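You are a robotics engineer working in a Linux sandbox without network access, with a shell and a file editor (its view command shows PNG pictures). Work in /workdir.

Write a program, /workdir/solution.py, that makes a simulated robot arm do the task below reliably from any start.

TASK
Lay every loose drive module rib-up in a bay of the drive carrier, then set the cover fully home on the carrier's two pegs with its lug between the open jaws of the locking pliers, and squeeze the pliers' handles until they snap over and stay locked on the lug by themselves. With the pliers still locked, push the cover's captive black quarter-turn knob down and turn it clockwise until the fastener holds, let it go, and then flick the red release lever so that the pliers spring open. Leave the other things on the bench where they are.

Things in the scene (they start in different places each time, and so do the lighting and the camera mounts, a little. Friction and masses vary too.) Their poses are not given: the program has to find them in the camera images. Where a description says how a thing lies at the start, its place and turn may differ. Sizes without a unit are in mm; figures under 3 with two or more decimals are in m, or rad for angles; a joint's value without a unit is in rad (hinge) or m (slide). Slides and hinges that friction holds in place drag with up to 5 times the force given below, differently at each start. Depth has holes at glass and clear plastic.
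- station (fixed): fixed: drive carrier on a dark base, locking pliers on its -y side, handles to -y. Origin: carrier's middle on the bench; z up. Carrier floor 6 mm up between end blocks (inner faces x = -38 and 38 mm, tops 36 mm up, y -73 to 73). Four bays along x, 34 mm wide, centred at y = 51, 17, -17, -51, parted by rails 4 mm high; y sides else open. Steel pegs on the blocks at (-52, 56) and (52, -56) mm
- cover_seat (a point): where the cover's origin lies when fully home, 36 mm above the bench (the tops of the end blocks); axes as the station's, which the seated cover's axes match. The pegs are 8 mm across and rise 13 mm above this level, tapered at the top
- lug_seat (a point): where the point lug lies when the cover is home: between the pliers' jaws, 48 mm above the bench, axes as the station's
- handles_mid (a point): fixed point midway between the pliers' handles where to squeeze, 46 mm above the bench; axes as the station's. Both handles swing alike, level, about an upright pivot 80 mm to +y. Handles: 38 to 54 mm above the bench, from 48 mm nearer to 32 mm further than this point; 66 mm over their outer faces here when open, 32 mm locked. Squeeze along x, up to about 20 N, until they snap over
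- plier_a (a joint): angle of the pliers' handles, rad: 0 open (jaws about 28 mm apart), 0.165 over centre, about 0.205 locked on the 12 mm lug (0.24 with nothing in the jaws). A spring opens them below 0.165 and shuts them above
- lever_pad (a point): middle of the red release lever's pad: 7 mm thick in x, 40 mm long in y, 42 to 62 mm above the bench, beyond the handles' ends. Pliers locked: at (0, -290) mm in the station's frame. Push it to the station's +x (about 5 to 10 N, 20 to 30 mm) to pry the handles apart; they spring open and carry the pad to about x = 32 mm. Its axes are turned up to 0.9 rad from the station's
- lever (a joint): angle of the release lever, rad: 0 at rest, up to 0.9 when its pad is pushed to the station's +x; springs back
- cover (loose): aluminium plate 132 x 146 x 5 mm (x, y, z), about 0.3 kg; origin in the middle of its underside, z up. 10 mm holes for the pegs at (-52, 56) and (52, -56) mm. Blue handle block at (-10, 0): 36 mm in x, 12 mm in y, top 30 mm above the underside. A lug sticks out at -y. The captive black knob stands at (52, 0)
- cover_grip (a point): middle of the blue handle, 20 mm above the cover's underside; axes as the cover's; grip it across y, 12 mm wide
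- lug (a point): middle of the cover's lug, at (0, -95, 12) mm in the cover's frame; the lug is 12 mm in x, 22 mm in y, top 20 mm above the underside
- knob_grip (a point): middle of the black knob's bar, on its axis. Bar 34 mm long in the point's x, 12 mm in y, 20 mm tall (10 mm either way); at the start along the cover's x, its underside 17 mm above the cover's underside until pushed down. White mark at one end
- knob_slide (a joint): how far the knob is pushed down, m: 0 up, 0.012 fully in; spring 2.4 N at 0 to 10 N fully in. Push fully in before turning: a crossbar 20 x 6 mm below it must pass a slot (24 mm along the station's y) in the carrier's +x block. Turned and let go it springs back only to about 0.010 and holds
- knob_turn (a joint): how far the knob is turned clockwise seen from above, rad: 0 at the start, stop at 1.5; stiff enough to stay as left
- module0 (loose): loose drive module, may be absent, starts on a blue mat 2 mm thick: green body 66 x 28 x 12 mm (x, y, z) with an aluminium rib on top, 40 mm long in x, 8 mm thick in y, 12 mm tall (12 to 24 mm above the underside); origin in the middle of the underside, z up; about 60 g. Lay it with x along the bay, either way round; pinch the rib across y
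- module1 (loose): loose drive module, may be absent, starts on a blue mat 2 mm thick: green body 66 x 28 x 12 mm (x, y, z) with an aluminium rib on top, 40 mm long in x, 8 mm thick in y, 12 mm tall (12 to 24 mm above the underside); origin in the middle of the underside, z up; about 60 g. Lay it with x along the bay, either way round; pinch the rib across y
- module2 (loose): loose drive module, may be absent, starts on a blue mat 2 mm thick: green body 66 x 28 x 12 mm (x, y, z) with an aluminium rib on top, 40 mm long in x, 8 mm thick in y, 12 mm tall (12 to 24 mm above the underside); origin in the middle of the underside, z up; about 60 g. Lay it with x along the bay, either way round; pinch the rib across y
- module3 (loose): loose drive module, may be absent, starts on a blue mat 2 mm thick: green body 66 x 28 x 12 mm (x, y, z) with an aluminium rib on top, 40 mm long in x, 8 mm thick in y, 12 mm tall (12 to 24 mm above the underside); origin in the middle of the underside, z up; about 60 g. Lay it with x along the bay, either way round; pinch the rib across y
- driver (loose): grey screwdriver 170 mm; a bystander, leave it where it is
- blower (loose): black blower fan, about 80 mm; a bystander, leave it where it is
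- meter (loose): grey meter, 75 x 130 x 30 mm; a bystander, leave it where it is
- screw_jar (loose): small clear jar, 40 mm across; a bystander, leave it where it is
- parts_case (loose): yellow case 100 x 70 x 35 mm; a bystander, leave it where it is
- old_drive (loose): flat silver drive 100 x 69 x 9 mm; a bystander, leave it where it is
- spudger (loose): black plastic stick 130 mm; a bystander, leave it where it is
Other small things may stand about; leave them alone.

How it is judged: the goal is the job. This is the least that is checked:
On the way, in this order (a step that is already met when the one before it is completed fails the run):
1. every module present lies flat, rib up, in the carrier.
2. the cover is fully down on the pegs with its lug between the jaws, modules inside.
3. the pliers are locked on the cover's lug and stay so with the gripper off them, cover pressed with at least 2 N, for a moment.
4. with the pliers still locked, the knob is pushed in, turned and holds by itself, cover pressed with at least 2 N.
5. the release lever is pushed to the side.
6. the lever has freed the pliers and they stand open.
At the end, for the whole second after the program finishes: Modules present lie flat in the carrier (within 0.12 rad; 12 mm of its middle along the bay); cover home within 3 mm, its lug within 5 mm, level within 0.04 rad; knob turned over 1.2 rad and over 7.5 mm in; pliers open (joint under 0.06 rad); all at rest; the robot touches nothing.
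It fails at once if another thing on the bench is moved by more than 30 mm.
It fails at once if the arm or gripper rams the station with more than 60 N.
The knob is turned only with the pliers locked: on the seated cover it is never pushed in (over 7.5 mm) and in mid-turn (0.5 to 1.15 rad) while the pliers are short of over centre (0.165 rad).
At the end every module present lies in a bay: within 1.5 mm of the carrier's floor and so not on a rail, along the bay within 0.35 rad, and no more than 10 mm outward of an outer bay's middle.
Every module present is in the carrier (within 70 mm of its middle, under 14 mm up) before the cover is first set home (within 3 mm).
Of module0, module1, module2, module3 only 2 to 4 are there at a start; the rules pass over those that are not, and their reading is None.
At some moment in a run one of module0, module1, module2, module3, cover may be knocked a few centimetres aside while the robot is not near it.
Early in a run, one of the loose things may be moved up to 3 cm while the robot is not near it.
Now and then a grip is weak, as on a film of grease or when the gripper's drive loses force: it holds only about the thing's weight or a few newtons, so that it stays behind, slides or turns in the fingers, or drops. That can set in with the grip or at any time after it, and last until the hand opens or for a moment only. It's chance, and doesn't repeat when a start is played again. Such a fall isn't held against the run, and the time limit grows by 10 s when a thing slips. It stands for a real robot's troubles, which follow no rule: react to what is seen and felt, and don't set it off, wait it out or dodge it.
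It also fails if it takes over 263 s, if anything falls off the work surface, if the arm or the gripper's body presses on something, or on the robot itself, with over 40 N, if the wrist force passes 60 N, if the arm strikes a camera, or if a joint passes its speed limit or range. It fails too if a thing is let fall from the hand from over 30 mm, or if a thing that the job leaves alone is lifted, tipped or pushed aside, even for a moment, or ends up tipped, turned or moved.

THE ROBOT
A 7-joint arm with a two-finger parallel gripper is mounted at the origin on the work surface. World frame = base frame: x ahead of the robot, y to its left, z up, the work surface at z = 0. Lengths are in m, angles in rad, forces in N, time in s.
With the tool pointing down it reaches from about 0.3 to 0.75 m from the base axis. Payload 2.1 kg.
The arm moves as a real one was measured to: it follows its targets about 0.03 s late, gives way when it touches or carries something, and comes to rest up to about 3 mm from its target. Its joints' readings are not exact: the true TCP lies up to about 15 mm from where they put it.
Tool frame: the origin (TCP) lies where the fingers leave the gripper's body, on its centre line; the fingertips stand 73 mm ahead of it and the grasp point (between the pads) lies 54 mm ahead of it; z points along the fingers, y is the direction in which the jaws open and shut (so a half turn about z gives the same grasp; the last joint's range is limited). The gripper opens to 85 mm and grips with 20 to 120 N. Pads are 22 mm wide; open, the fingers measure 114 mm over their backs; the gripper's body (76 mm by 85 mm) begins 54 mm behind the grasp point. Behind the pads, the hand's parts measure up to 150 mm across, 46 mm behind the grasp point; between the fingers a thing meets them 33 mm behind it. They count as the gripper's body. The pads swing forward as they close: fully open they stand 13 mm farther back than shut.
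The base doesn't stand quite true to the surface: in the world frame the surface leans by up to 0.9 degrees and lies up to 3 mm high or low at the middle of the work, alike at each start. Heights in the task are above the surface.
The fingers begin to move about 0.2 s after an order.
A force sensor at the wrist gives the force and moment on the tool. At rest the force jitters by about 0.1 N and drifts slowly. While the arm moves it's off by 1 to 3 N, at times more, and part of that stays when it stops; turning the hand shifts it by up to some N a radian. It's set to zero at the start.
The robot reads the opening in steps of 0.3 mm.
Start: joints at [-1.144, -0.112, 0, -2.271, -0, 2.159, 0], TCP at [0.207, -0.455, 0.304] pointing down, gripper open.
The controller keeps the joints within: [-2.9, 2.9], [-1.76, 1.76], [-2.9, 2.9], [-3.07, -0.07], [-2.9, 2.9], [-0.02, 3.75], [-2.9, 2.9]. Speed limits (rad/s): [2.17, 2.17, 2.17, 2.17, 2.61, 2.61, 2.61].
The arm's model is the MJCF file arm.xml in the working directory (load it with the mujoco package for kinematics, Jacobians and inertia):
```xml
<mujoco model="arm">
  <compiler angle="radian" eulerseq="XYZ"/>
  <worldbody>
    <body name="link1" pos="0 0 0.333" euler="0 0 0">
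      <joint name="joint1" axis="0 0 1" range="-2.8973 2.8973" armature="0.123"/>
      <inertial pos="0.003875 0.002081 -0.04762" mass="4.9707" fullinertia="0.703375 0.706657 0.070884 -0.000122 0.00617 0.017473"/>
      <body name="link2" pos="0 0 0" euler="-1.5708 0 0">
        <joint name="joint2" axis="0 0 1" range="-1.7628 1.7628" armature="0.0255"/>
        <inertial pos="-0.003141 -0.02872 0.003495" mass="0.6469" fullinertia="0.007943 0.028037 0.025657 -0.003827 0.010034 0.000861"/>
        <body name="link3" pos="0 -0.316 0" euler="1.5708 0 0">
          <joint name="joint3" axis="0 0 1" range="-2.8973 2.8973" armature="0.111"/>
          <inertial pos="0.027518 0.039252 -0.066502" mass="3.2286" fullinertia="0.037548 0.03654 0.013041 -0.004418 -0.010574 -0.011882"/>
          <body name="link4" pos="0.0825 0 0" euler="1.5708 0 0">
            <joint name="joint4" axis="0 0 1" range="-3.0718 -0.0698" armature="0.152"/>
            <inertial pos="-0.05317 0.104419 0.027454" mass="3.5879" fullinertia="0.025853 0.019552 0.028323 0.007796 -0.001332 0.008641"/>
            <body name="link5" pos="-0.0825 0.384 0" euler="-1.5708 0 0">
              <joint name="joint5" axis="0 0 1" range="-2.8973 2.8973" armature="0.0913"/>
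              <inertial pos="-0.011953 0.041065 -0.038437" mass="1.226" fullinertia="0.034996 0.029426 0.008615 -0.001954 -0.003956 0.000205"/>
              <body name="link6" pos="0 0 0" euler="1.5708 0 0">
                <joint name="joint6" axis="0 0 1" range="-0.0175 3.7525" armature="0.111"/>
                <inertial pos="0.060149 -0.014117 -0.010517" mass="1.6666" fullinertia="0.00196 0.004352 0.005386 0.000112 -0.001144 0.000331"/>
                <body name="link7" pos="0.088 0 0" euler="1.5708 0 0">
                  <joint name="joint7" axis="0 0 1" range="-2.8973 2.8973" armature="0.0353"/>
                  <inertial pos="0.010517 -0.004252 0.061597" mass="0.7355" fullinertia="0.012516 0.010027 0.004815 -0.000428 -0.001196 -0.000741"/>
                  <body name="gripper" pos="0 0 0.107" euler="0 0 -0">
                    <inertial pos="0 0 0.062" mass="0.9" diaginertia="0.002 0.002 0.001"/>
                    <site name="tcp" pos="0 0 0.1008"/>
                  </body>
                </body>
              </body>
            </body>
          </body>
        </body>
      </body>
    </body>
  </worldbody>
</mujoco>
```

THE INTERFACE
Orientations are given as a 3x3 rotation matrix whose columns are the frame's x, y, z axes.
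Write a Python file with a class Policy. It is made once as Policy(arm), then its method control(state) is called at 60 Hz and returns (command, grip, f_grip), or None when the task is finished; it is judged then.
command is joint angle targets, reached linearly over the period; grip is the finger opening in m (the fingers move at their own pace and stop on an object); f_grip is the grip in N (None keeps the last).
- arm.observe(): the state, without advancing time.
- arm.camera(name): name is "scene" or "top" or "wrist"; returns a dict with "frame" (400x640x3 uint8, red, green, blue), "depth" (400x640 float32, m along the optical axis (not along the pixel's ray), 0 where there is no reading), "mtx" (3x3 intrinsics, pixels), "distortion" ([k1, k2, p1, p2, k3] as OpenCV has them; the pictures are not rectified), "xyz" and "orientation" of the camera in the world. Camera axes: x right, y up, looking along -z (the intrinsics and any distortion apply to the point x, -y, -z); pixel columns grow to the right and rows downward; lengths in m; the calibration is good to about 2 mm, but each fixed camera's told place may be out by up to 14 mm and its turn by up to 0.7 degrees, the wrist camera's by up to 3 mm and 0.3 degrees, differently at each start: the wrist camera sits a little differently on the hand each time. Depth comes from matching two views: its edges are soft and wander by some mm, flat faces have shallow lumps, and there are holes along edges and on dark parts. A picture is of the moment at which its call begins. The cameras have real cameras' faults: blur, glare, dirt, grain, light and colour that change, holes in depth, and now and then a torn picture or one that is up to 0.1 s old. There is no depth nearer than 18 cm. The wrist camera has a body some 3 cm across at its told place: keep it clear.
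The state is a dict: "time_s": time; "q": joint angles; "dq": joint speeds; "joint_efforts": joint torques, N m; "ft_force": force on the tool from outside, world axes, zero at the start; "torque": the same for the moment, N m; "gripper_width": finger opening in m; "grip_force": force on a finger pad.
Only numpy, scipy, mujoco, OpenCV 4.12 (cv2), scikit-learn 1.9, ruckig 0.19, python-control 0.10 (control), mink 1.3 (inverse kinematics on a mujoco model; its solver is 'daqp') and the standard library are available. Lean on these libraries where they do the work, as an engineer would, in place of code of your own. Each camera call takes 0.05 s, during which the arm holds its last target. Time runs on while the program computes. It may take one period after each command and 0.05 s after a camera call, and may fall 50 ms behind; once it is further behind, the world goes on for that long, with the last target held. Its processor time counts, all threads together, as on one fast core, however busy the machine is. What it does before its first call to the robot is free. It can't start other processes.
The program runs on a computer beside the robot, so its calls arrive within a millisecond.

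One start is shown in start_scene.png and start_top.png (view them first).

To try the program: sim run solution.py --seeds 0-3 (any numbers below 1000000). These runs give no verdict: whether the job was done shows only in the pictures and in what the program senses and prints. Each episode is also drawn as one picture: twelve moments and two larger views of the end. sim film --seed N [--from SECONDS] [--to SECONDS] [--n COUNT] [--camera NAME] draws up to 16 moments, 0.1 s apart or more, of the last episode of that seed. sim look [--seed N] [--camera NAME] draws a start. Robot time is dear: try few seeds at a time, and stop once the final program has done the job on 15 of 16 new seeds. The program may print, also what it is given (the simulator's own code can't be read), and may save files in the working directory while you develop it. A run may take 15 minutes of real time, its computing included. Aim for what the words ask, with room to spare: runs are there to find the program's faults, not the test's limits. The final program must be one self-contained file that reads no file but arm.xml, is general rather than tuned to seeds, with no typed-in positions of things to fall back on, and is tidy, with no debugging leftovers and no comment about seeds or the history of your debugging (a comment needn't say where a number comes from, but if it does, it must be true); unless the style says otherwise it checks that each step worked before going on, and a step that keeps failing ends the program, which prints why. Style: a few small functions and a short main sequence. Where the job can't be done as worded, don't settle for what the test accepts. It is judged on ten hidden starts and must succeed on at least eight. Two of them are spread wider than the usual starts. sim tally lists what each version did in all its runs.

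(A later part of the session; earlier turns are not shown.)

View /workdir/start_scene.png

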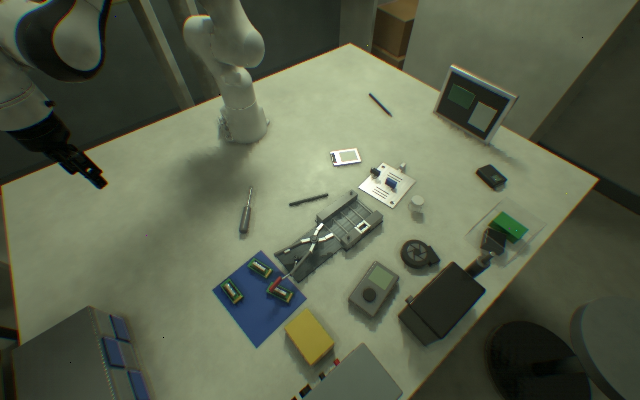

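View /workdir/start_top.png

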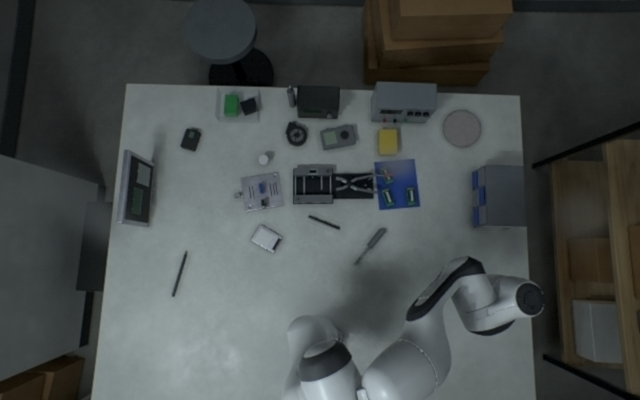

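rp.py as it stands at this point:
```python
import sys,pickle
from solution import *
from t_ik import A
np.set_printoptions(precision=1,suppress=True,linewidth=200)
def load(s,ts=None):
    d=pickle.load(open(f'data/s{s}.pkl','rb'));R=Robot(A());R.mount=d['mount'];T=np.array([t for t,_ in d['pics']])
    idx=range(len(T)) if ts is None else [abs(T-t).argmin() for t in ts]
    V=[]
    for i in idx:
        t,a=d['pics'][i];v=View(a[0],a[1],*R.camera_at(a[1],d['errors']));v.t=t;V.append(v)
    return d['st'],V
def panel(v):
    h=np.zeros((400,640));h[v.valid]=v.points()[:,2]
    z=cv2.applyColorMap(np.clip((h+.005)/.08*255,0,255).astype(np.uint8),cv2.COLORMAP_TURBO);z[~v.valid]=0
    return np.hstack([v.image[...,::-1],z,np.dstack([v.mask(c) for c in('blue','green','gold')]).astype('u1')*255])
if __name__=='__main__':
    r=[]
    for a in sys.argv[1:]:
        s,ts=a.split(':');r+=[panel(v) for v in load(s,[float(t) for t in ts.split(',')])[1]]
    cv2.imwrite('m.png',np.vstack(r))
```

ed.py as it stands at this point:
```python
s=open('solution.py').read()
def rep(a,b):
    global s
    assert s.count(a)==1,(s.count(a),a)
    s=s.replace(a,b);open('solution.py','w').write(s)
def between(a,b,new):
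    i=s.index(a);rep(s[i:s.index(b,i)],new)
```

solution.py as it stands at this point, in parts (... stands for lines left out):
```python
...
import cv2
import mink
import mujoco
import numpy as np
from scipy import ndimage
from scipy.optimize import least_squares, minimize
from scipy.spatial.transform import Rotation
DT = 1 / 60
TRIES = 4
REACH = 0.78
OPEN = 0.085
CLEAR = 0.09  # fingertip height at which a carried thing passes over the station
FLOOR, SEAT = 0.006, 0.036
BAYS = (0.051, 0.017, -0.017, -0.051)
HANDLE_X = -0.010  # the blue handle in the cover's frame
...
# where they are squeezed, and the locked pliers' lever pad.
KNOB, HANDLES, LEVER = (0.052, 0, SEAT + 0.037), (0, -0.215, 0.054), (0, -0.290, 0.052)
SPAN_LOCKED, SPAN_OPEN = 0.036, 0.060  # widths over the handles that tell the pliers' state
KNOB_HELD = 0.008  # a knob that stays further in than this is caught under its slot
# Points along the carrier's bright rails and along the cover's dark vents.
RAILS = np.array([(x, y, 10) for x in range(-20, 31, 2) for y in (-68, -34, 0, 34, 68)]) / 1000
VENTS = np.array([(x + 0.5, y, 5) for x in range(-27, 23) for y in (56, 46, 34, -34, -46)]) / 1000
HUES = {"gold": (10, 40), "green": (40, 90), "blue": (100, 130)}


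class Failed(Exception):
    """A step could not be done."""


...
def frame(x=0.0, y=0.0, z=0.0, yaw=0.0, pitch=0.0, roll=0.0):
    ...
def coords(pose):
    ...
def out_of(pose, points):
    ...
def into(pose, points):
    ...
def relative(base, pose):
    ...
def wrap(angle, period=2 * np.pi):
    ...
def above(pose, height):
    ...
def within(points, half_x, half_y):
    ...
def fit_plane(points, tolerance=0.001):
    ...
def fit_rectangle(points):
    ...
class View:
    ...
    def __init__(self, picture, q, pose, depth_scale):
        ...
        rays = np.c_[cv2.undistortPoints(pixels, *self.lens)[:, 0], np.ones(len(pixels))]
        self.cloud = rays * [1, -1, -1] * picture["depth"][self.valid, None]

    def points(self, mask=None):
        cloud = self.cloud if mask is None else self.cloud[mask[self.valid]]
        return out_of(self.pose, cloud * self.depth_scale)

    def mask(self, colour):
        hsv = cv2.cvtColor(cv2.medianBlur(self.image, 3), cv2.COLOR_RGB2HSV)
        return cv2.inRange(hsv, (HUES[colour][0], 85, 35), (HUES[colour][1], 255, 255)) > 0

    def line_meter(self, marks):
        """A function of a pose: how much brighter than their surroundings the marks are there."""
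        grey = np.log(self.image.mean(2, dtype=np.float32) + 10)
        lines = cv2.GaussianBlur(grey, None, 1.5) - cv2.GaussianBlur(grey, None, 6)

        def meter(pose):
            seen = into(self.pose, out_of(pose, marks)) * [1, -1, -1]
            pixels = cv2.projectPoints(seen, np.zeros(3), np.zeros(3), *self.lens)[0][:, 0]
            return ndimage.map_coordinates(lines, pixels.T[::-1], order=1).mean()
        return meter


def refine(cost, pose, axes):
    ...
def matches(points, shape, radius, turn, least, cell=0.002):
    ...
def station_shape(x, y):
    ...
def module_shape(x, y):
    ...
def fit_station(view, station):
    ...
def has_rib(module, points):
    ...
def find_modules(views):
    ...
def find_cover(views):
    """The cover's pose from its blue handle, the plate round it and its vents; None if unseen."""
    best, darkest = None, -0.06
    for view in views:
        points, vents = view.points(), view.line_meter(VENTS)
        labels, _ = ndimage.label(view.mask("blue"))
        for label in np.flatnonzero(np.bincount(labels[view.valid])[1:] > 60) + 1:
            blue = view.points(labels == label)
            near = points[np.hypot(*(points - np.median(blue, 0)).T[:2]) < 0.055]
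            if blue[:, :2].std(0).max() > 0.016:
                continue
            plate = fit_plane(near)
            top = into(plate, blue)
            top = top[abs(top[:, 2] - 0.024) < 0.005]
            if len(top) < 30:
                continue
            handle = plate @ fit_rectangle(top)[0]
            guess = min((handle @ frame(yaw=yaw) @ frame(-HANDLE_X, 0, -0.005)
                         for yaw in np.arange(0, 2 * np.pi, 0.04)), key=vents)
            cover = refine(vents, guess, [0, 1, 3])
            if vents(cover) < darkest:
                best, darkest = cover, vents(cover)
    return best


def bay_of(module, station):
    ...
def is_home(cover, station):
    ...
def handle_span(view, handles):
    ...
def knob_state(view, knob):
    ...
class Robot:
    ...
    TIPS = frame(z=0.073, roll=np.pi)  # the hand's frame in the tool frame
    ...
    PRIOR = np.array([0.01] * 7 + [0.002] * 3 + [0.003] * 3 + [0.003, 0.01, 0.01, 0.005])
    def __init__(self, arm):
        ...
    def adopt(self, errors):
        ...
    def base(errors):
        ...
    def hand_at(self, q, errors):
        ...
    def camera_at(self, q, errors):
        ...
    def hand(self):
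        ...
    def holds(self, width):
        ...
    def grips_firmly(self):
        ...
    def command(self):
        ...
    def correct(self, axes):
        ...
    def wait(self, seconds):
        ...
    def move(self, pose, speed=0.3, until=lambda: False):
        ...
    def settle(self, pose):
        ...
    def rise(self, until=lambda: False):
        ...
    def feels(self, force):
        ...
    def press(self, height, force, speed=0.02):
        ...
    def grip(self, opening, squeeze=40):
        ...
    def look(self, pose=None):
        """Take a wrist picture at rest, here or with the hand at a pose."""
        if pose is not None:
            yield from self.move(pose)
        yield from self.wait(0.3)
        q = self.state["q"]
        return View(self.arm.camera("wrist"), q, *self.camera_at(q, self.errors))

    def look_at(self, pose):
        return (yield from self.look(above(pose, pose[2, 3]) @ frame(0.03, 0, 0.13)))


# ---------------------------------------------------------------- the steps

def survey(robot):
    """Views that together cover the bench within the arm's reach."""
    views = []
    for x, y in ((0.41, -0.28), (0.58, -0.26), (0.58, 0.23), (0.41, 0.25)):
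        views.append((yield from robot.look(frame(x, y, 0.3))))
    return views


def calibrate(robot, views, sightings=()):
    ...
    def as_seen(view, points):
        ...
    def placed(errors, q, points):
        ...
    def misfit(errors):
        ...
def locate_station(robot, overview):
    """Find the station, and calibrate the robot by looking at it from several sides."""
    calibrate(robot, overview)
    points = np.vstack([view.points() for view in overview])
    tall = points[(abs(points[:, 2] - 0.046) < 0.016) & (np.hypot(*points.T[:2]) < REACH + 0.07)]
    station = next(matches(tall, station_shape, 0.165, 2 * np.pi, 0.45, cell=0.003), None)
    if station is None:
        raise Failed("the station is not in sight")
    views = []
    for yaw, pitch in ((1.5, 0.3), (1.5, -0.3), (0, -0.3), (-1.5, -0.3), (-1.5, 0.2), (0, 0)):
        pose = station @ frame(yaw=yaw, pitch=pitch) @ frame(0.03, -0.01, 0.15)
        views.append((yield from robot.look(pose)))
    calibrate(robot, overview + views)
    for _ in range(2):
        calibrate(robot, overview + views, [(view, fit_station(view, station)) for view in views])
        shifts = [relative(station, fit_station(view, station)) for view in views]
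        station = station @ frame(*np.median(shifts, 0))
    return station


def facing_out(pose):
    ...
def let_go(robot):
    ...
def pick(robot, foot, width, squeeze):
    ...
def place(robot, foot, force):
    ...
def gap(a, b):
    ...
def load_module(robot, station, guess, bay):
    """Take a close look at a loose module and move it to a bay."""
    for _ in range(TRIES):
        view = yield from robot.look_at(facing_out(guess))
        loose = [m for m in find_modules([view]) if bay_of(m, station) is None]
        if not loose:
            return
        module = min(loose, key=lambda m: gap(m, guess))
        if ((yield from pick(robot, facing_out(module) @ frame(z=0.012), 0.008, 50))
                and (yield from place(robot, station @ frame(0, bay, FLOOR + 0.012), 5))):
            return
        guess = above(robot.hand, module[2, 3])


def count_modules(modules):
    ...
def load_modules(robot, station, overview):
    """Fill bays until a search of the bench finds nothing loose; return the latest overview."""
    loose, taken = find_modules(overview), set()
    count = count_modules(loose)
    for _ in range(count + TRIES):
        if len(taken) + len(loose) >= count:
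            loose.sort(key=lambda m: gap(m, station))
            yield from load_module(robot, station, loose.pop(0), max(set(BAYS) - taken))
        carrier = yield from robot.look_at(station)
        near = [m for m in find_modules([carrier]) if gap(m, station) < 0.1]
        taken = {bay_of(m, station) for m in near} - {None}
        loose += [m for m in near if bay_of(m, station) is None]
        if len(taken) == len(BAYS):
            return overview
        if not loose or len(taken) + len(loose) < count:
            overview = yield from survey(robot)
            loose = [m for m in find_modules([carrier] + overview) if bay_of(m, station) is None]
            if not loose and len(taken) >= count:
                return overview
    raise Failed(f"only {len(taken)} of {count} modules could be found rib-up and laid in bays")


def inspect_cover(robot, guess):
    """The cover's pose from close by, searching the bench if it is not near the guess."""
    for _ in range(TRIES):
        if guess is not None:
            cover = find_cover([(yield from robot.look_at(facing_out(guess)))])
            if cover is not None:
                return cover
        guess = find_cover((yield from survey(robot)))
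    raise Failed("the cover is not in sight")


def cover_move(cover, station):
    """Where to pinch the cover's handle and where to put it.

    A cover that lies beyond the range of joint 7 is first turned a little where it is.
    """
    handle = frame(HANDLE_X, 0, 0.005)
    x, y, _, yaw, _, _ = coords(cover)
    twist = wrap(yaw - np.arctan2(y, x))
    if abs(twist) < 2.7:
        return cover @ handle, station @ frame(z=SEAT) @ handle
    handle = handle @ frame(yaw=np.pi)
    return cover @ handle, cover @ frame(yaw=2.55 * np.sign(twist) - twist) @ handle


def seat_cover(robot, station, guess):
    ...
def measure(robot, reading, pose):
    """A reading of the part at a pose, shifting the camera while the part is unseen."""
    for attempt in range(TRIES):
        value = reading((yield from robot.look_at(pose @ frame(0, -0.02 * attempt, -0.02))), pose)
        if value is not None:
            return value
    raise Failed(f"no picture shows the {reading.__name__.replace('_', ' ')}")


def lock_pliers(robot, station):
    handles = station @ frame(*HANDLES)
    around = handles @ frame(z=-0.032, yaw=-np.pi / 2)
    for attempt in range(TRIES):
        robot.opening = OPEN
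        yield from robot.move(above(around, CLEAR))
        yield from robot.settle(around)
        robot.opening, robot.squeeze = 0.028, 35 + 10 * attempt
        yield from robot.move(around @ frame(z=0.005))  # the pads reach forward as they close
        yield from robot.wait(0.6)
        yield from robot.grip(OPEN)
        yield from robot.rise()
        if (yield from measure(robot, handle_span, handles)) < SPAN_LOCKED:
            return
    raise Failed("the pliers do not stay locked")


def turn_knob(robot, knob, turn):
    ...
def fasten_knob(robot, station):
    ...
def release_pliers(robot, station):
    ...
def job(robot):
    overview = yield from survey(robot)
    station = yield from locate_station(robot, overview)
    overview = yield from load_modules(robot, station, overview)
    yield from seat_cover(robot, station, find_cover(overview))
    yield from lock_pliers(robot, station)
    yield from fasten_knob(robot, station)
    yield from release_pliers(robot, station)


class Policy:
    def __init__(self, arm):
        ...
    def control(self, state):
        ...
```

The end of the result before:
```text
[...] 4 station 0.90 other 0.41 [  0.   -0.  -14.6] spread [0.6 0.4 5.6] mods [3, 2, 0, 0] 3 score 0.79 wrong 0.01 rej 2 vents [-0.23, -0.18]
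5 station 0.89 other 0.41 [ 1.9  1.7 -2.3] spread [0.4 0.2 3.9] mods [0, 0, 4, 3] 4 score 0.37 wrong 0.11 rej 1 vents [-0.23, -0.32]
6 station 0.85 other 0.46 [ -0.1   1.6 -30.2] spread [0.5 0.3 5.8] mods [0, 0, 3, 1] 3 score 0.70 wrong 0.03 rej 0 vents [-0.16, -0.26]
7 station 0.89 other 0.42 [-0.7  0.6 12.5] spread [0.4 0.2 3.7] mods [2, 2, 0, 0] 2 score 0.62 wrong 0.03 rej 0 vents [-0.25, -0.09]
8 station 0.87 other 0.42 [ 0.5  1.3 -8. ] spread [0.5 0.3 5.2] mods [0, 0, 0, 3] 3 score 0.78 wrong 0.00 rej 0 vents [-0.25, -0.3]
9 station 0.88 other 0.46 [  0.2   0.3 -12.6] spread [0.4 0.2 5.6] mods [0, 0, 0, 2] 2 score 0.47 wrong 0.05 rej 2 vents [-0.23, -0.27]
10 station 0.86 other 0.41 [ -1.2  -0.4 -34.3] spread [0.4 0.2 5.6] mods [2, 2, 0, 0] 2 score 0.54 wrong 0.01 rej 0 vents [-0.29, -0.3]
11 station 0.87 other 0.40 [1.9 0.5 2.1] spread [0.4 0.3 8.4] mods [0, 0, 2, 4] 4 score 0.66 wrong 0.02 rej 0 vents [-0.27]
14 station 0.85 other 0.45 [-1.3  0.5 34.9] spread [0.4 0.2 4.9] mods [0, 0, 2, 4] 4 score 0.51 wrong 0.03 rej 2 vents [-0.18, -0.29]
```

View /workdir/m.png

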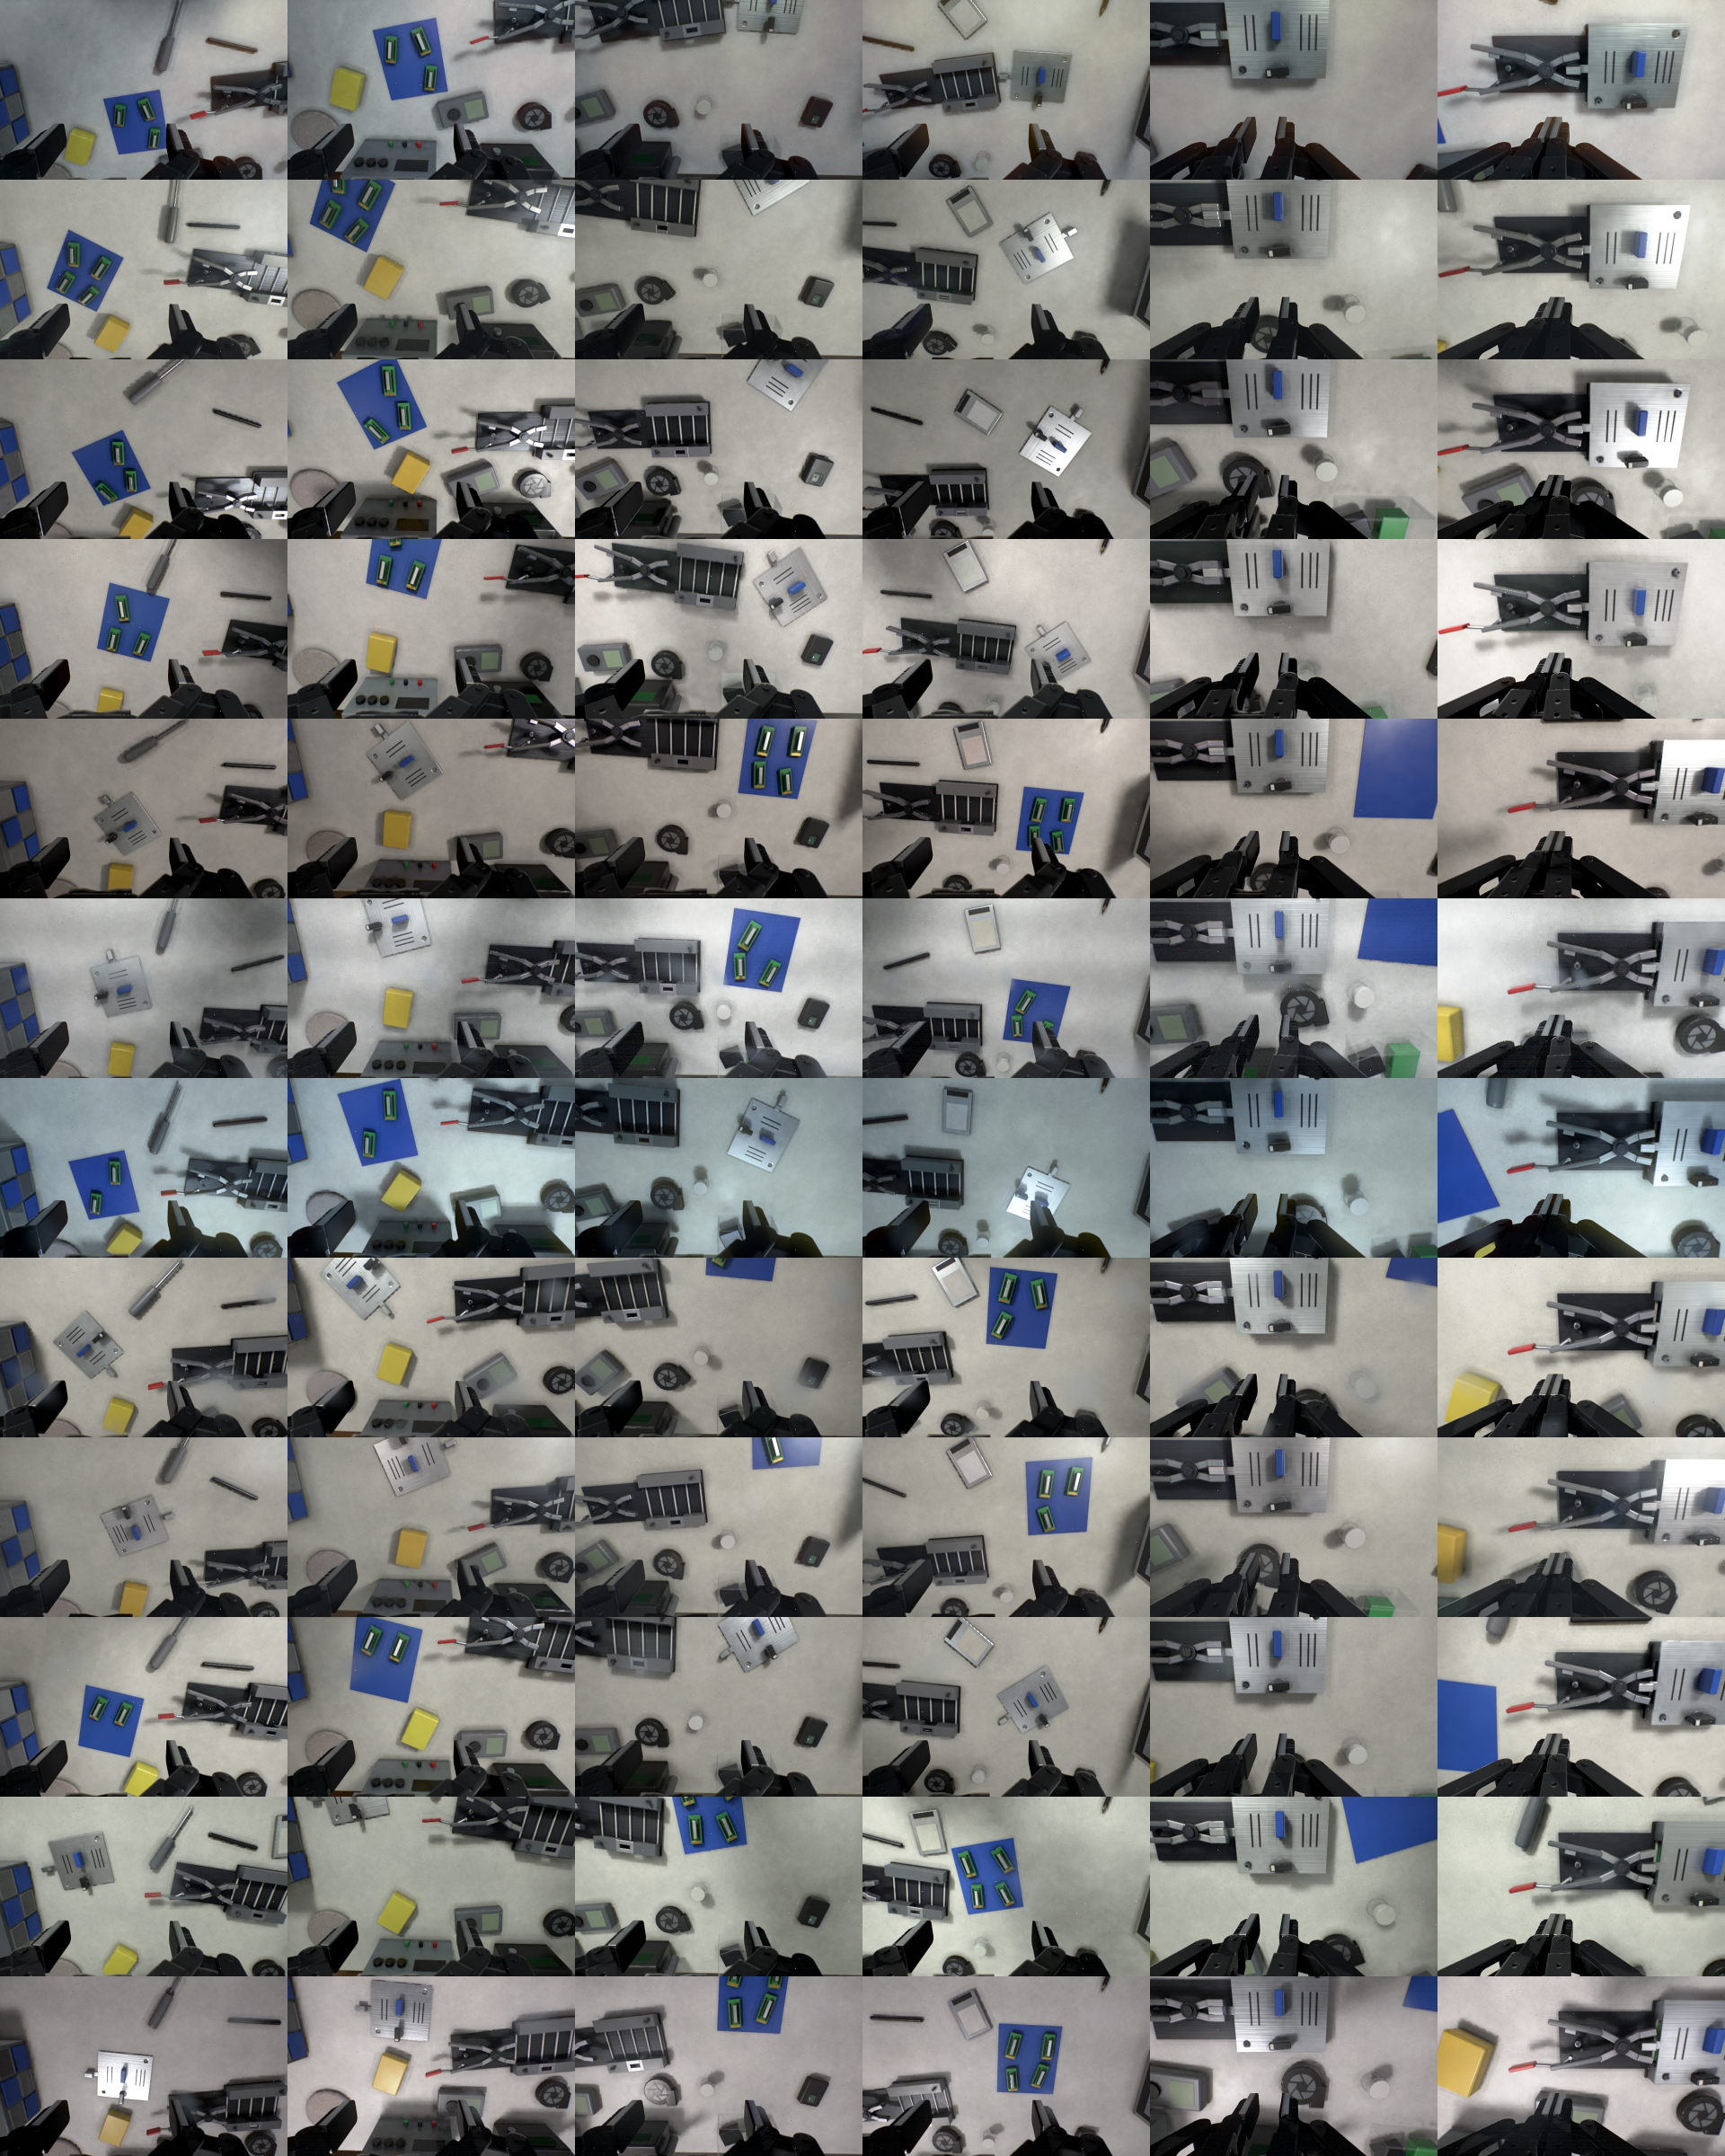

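```bash
cd /workdir; grep -A4 find_mod data/s9.txt | grep -v -e grip -e press; python rp.py 9:7.5,24,56.8; python - <<'E'
from rp import *
st,V=load(9,[7.5,56.8]);im=cv2.imread('m.png')
r=[cv2.resize(np.hstack([panel(v)[20:220,350+640*i:563+640*i] for i in range(3)]),(1920,600),interpolation=cv2.INTER_NEAREST) for v in V]
cv2.imwrite('m.png',np.vstack(r+[im[400:800]]))
E
```

View /workdir/m.png

```text
21.5 find_modules 
        [-101.6  247.3    1.8  304.6   -2.     8.6]
        [-190.3  246.8    2.2 2982.7    0.7  -16.6]
24.1 find_modules 
        [-101.3  247.3    2.1  295.6   -5.4   -3.4]
28.5 pick True
--
35.5 find_modules 
        [ 0.9 51.1  6.  -2.3 -4.4  3.7]
37.4 find_modules 
        [-190.3  248.4    2.1 2985.3    6.5   -3.3]
        [-192.1  317.8    2.1 2965.5    5.   -17.8]
--
49.1 find_modules 
        [ 0.  17.1  6.1 -0.5 -5.6 -1.1]
        [ 0.8 51.1  6.  -0.7 -5.2  3.4]
56.9 find_modules 
        [ 0.  17.1  6.1 -0.5 -5.6 -1.1]
        [ 0.8 51.1  6.  -0.7 -5.2  3.4]
56.9 find_cover [ -170.4  -390.8    -0.1 -2797.5    -4.1    -1.5]
59.5 find_cover [ -170.3  -390.7    -0.1 -2797.3    -0.6     2. ]
```

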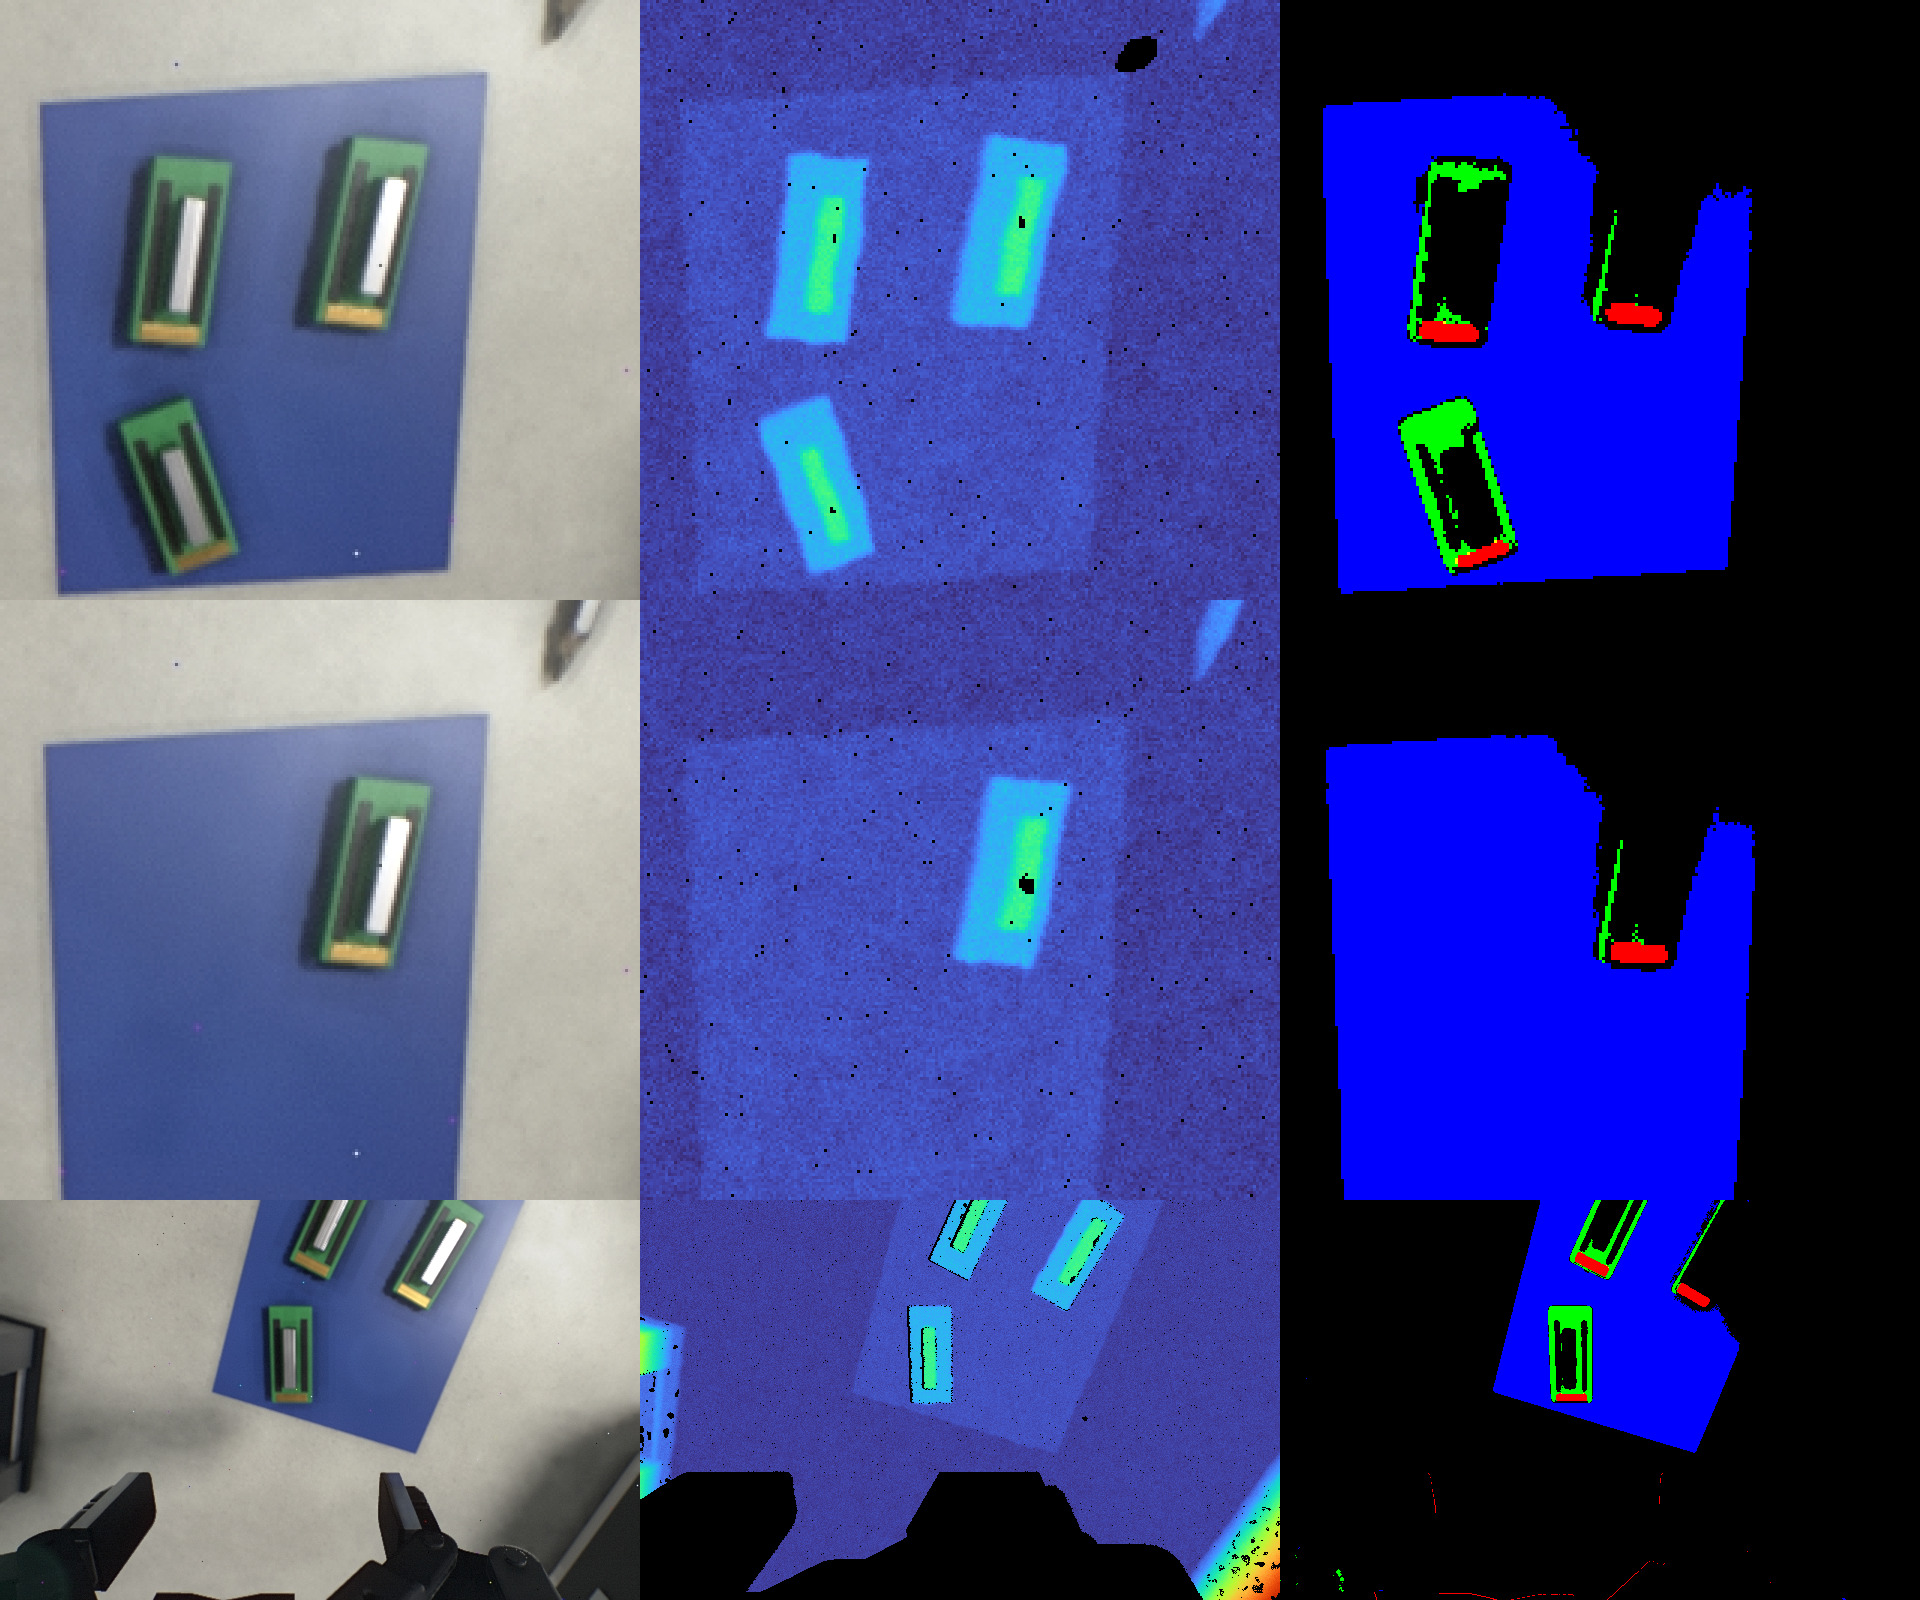

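```bash
cd /workdir; python - <<'E'
from ed import *
between("    def mask","    def line_meter",'''    def mask(self, colour):
        """Pixels of a colour, however pale with glare, taking the bright bench as neutral."""
        white = np.percentile(self.image[::8, ::8], 80, axis=(0, 1)) + 1
        balanced = np.float32(cv2.medianBlur(self.image, 3) / white)
        hue, saturation, value = cv2.split(cv2.cvtColor(balanced, cv2.COLOR_RGB2HSV))
        low, high, palest = COLOURS[colour]
        return (low < hue) & (hue <= high) & (saturation > palest) & (saturation * value > 0.06)

''')
rep('HUES = {"gold": (10, 40), "green": (40, 90), "blue": (100, 130)}','''# Range of hue in degrees, and least saturation.
COLOURS = {"gold": (20, 80, 0.2), "green": (80, 175, 0.12), "blue": (200, 260, 0.22)}
ASIDE = (0, -0.06, 0.05, -0.03)  # sideways shifts of repeated looks, which move the glare''')
between("    def look_at","\n\n# ------",'''    def look_at(self, pose, attempt=0):
        offset = frame(0.03, ASIDE[attempt % len(ASIDE)], 0.13)
        return (yield from self.look(above(pose, pose[2, 3]) @ offset))
''')
rep("def survey(robot):","def survey(robot, attempt=0):")
between("    views = []\n    for x, y in","    return views",'''    views, aside = [], ASIDE[attempt % len(ASIDE)]
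    for x, y in ((0.41, -0.28), (0.56, -0.26), (0.56, 0.23), (0.41, 0.25)):
        views.append((yield from robot.look(frame(x, y - aside * np.sign(y), 0.3))))
''')
rep('''    for _ in range(TRIES):
        view = yield from robot.look_at(facing_out(guess))''','''    for attempt in range(TRIES):
        view = yield from robot.look_at(facing_out(guess), attempt)''')
rep("        if not loose:\n            return\n","        if not loose:\n            continue\n")
rep("    count = count_modules(loose)\n","    count, searches = count_modules(loose), 0\n")
rep("robot.look_at(station)\n","robot.look_at(station, searches)\n")
rep("            overview = yield from survey(robot)\n","            searches += 1\n            overview = yield from survey(robot, searches)\n")
between("def inspect_cover","def cover_move",'''def inspect_cover(robot, guess):
    """The cover's pose from close by, searching the bench if it is not near the guess."""
    for search in range(TRIES):
        for attempt in range(0 if guess is None else 3):
            cover = find_cover([(yield from robot.look_at(facing_out(guess), attempt))])
            if cover is not None:
                return cover
        guess = find_cover((yield from survey(robot, search + 2)))
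    raise Failed("the cover is not in sight")


''')
rep("pose @ frame(0, -0.02 * attempt, -0.02))), pose)","pose @ frame(z=-0.02), attempt)), pose)")
rep("0.165, 2 * np.pi, 0.45","0.165, 2 * np.pi, 0.5")
rep('''            near = points[np.hypot(*(points - np.median(blue, 0)).T[:2]) < 0.055]
''','')
rep("plate = fit_plane(near)","plate = fit_plane(points[np.hypot(*(points - np.median(blue, 0)).T[:2]) < 0.055])")
E
cat > t_all.py <<'E'
from rp import *
for s in sys.argv[1:]:
  st,V=load(s)
  for g in(0,.3):
    for v in V:v.image=np.uint8(np.clip((v.image/255.)**2.2+g*(np.percentile(v.image,80)/255)**2.2,0,1)**(1/2.2)*255+.5)
    o=[]
    for v in V:
        m=find_modules([v]);c=find_cover([v]);b=sum(bay_of(x,st) is not None for x in m)
        o.append(f"{len(m)-b or '.'}{b or '.'}{'.' if c is None else 'H' if is_home(c,st) else 'c'}")
    print('%2s %.1f'%(s,g),*o)
E
python t_all.py 0 1 2 3 4 5 6 7 8 9 10 11 14
```

```text
 0 0.0 4.. 1.. ... ..c ... ... ... ... ... ... 3.. .1. 2.. .2. .2. .2. .2. .2. 1.. .3. .3. .3. 1.. .4. ..c ... ..H ..H ..H ..H
 0 0.3 4.. 1.. ... ..c ... ... ... ... ... ... 3.. .1. 2.. .2. .2. .2. .2. .2. 1.. .3. .3. .3. 1.. .4. ..c ... ..H ..H ..H ..H
 1 0.0 2.. 3.c ..c ..c ... ... ..c ..c ..c ..c 2.. .1c 2.. .2c 1.. .3c .1c ... ..H ..H ..H ..H
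 1 0.3 1.. 3.. ..c ..c ... ... ..c ... ... ..c 2.. .1c 2.. .2c 1.. .3c ..c ... ..H ..H ..H ..H
 2 0.0 4.. 3.. ..c ..c ... ... ... ... ... ... 2.. .1. 3.. .2c 1.. .3. 1.. .4. .1c ..c ... ..H ..H ..H ..H
 2 0.3 1.. 2.. ... ..c ... ... ... ... ... ... 2.. .1. 3.. .2. 1.. .3. 1.. .3. .2c ..c ... ..H ..H ..H ..H
 3 0.0 1.. 3.. ..c ..c ... ... ... ... ... ... 2.. .1. 1.. .2. 1.. .3. .1c .1c ..c ... ..H ..H ..H ..H
 3 0.3 1.. 3.. ..c ..c ... ... ... ... ... ... 2.. .1. 1.. .2. 1.. .3. ..c ..c ..c ... ..H ..H ..H ..H
 4 0.0 3.. 2.. ..c ..c ... ... ..c ... ... ..c 3.. .1c 1.. .2c 1.. .3c ..c ... ..H ..H ..H ..H
 4 0.3 3.. 2.. ..c ..c ... ... ..c ... ... ..c 3.. .1c 1.. .2c 1.. .3c ..c ... ..H ..H ..H ..H
 5 0.0 ..c ..c 4.c 3.. ... ..c 3.. ... ... 2.. 4.. 11. 2.. .2. 1.. .3. 1.. .4. ..c ..H ..H ..H ..H
 5 0.3 ..c ..c 4.. 3.. ... ... 3.. ... ... 3.. 4.. 11. 2.. .2. 1.. .3. 1.. .4. ..c ..H ..H ..H ..H
 6 0.0 ..c ..c 3.. 1.. ... ... 1.. ... ... 1.. 3.. .1. 2.. .2. 11. .3. .1c ..c .3. ... ..c ..H ..H ..H ..H
 6 0.3 ..c ..c 3.. 1.. ... ... 1.. ... ... 1.. 3.. .1. 2.. .1. 1.. .2. ..c ..c ... ... ..c ..H ..H ..H ..H
 7 0.0 2.c 2.. ..c ..c ..c ... ... ..c ... ... 2.. .1. 1.. .2. ..c .1. .2c ..c ..c ..c ..H ..H ..H ..H
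 7 0.3 2.. 2.. ..c ..c ... ... ... ... ... ... 2.. .1. 1.. .2. .1. ... ..c ... ..c ..c ..H ..H ..H ..H
 8 0.0 ..c ..c ... 3.. ... ... ... ... ... ... 1.. .1. 2.. .2. 1.. .3. .3c .1c .2. .2. ..c ..c ..H ..H ..H ..H
 8 0.3 ..c ..c ... 3.. ... ... ... ... ... ... 1.. .1. 2.. .2. 1.. .3. ..c ..c .3. .1. ..c ..c ..H ..H ..H ..H
 9 0.0 ..c ..c 1.. 3.. ... ... ... ..c ... ... 2.. .1. 2.. .2. ..c ..c .2. 1.. ..c ..H ..H ..H ..H
 9 0.3 ..c ..c 1.. 3.. ... ... ... ... ... ... 2.. .1. 2.. .2. ..c ..c .2. 1.. ..c ..H ..H ..H ..H
10 0.0 2.. 2.c ..c ..c ... ... ... ... ... ... 2.. .1. 1.. 1.. .2. ... ..c .2c .2c ..c ..H ..H ..H ..H
10 0.3 2.. 2.. ..c ..c ... ... ... ... ... ... 2.. .1. 1.. 1.. .2. ... ... ..c ..c ..c ..H ..H ..H ..H
11 0.0 ..c ... 2.. 4.. ... ... 1.. ... ... 2.c 3.. 2.. 4.. 2.. 3.. 11. 21. .2. 1.. 1.. .3. 1.. .4. ..c ..c ..c ..H ..H ..H ..H
11 0.3 ..c ... 2.. 3.. ... ... 1.. ... ... 2.. 3.. 2.. 4.. 2.. 3.. 11. 21. .2. 1.. 1.. .3. 1.. .4. ..c ..c ..c ..H ..H ..H ..H
14 0.0 ..c ..c 2.. 4.. ... ... ... ... ... ... 2.. 2.. 1.. 1.. .1. 3.. .2. 1.. .3. 1.. .4. ..c ..c ..c ..H ..H ..H ..H
14 0.3 ..c ..c 2.. 4.. ... ... ... ... ... ... 2.. 2.. 1.. 1.. .1. 3.. .2. 1.. .3. 1.. .4. ..c ..c ..c ..H ..H ..H ..H
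```

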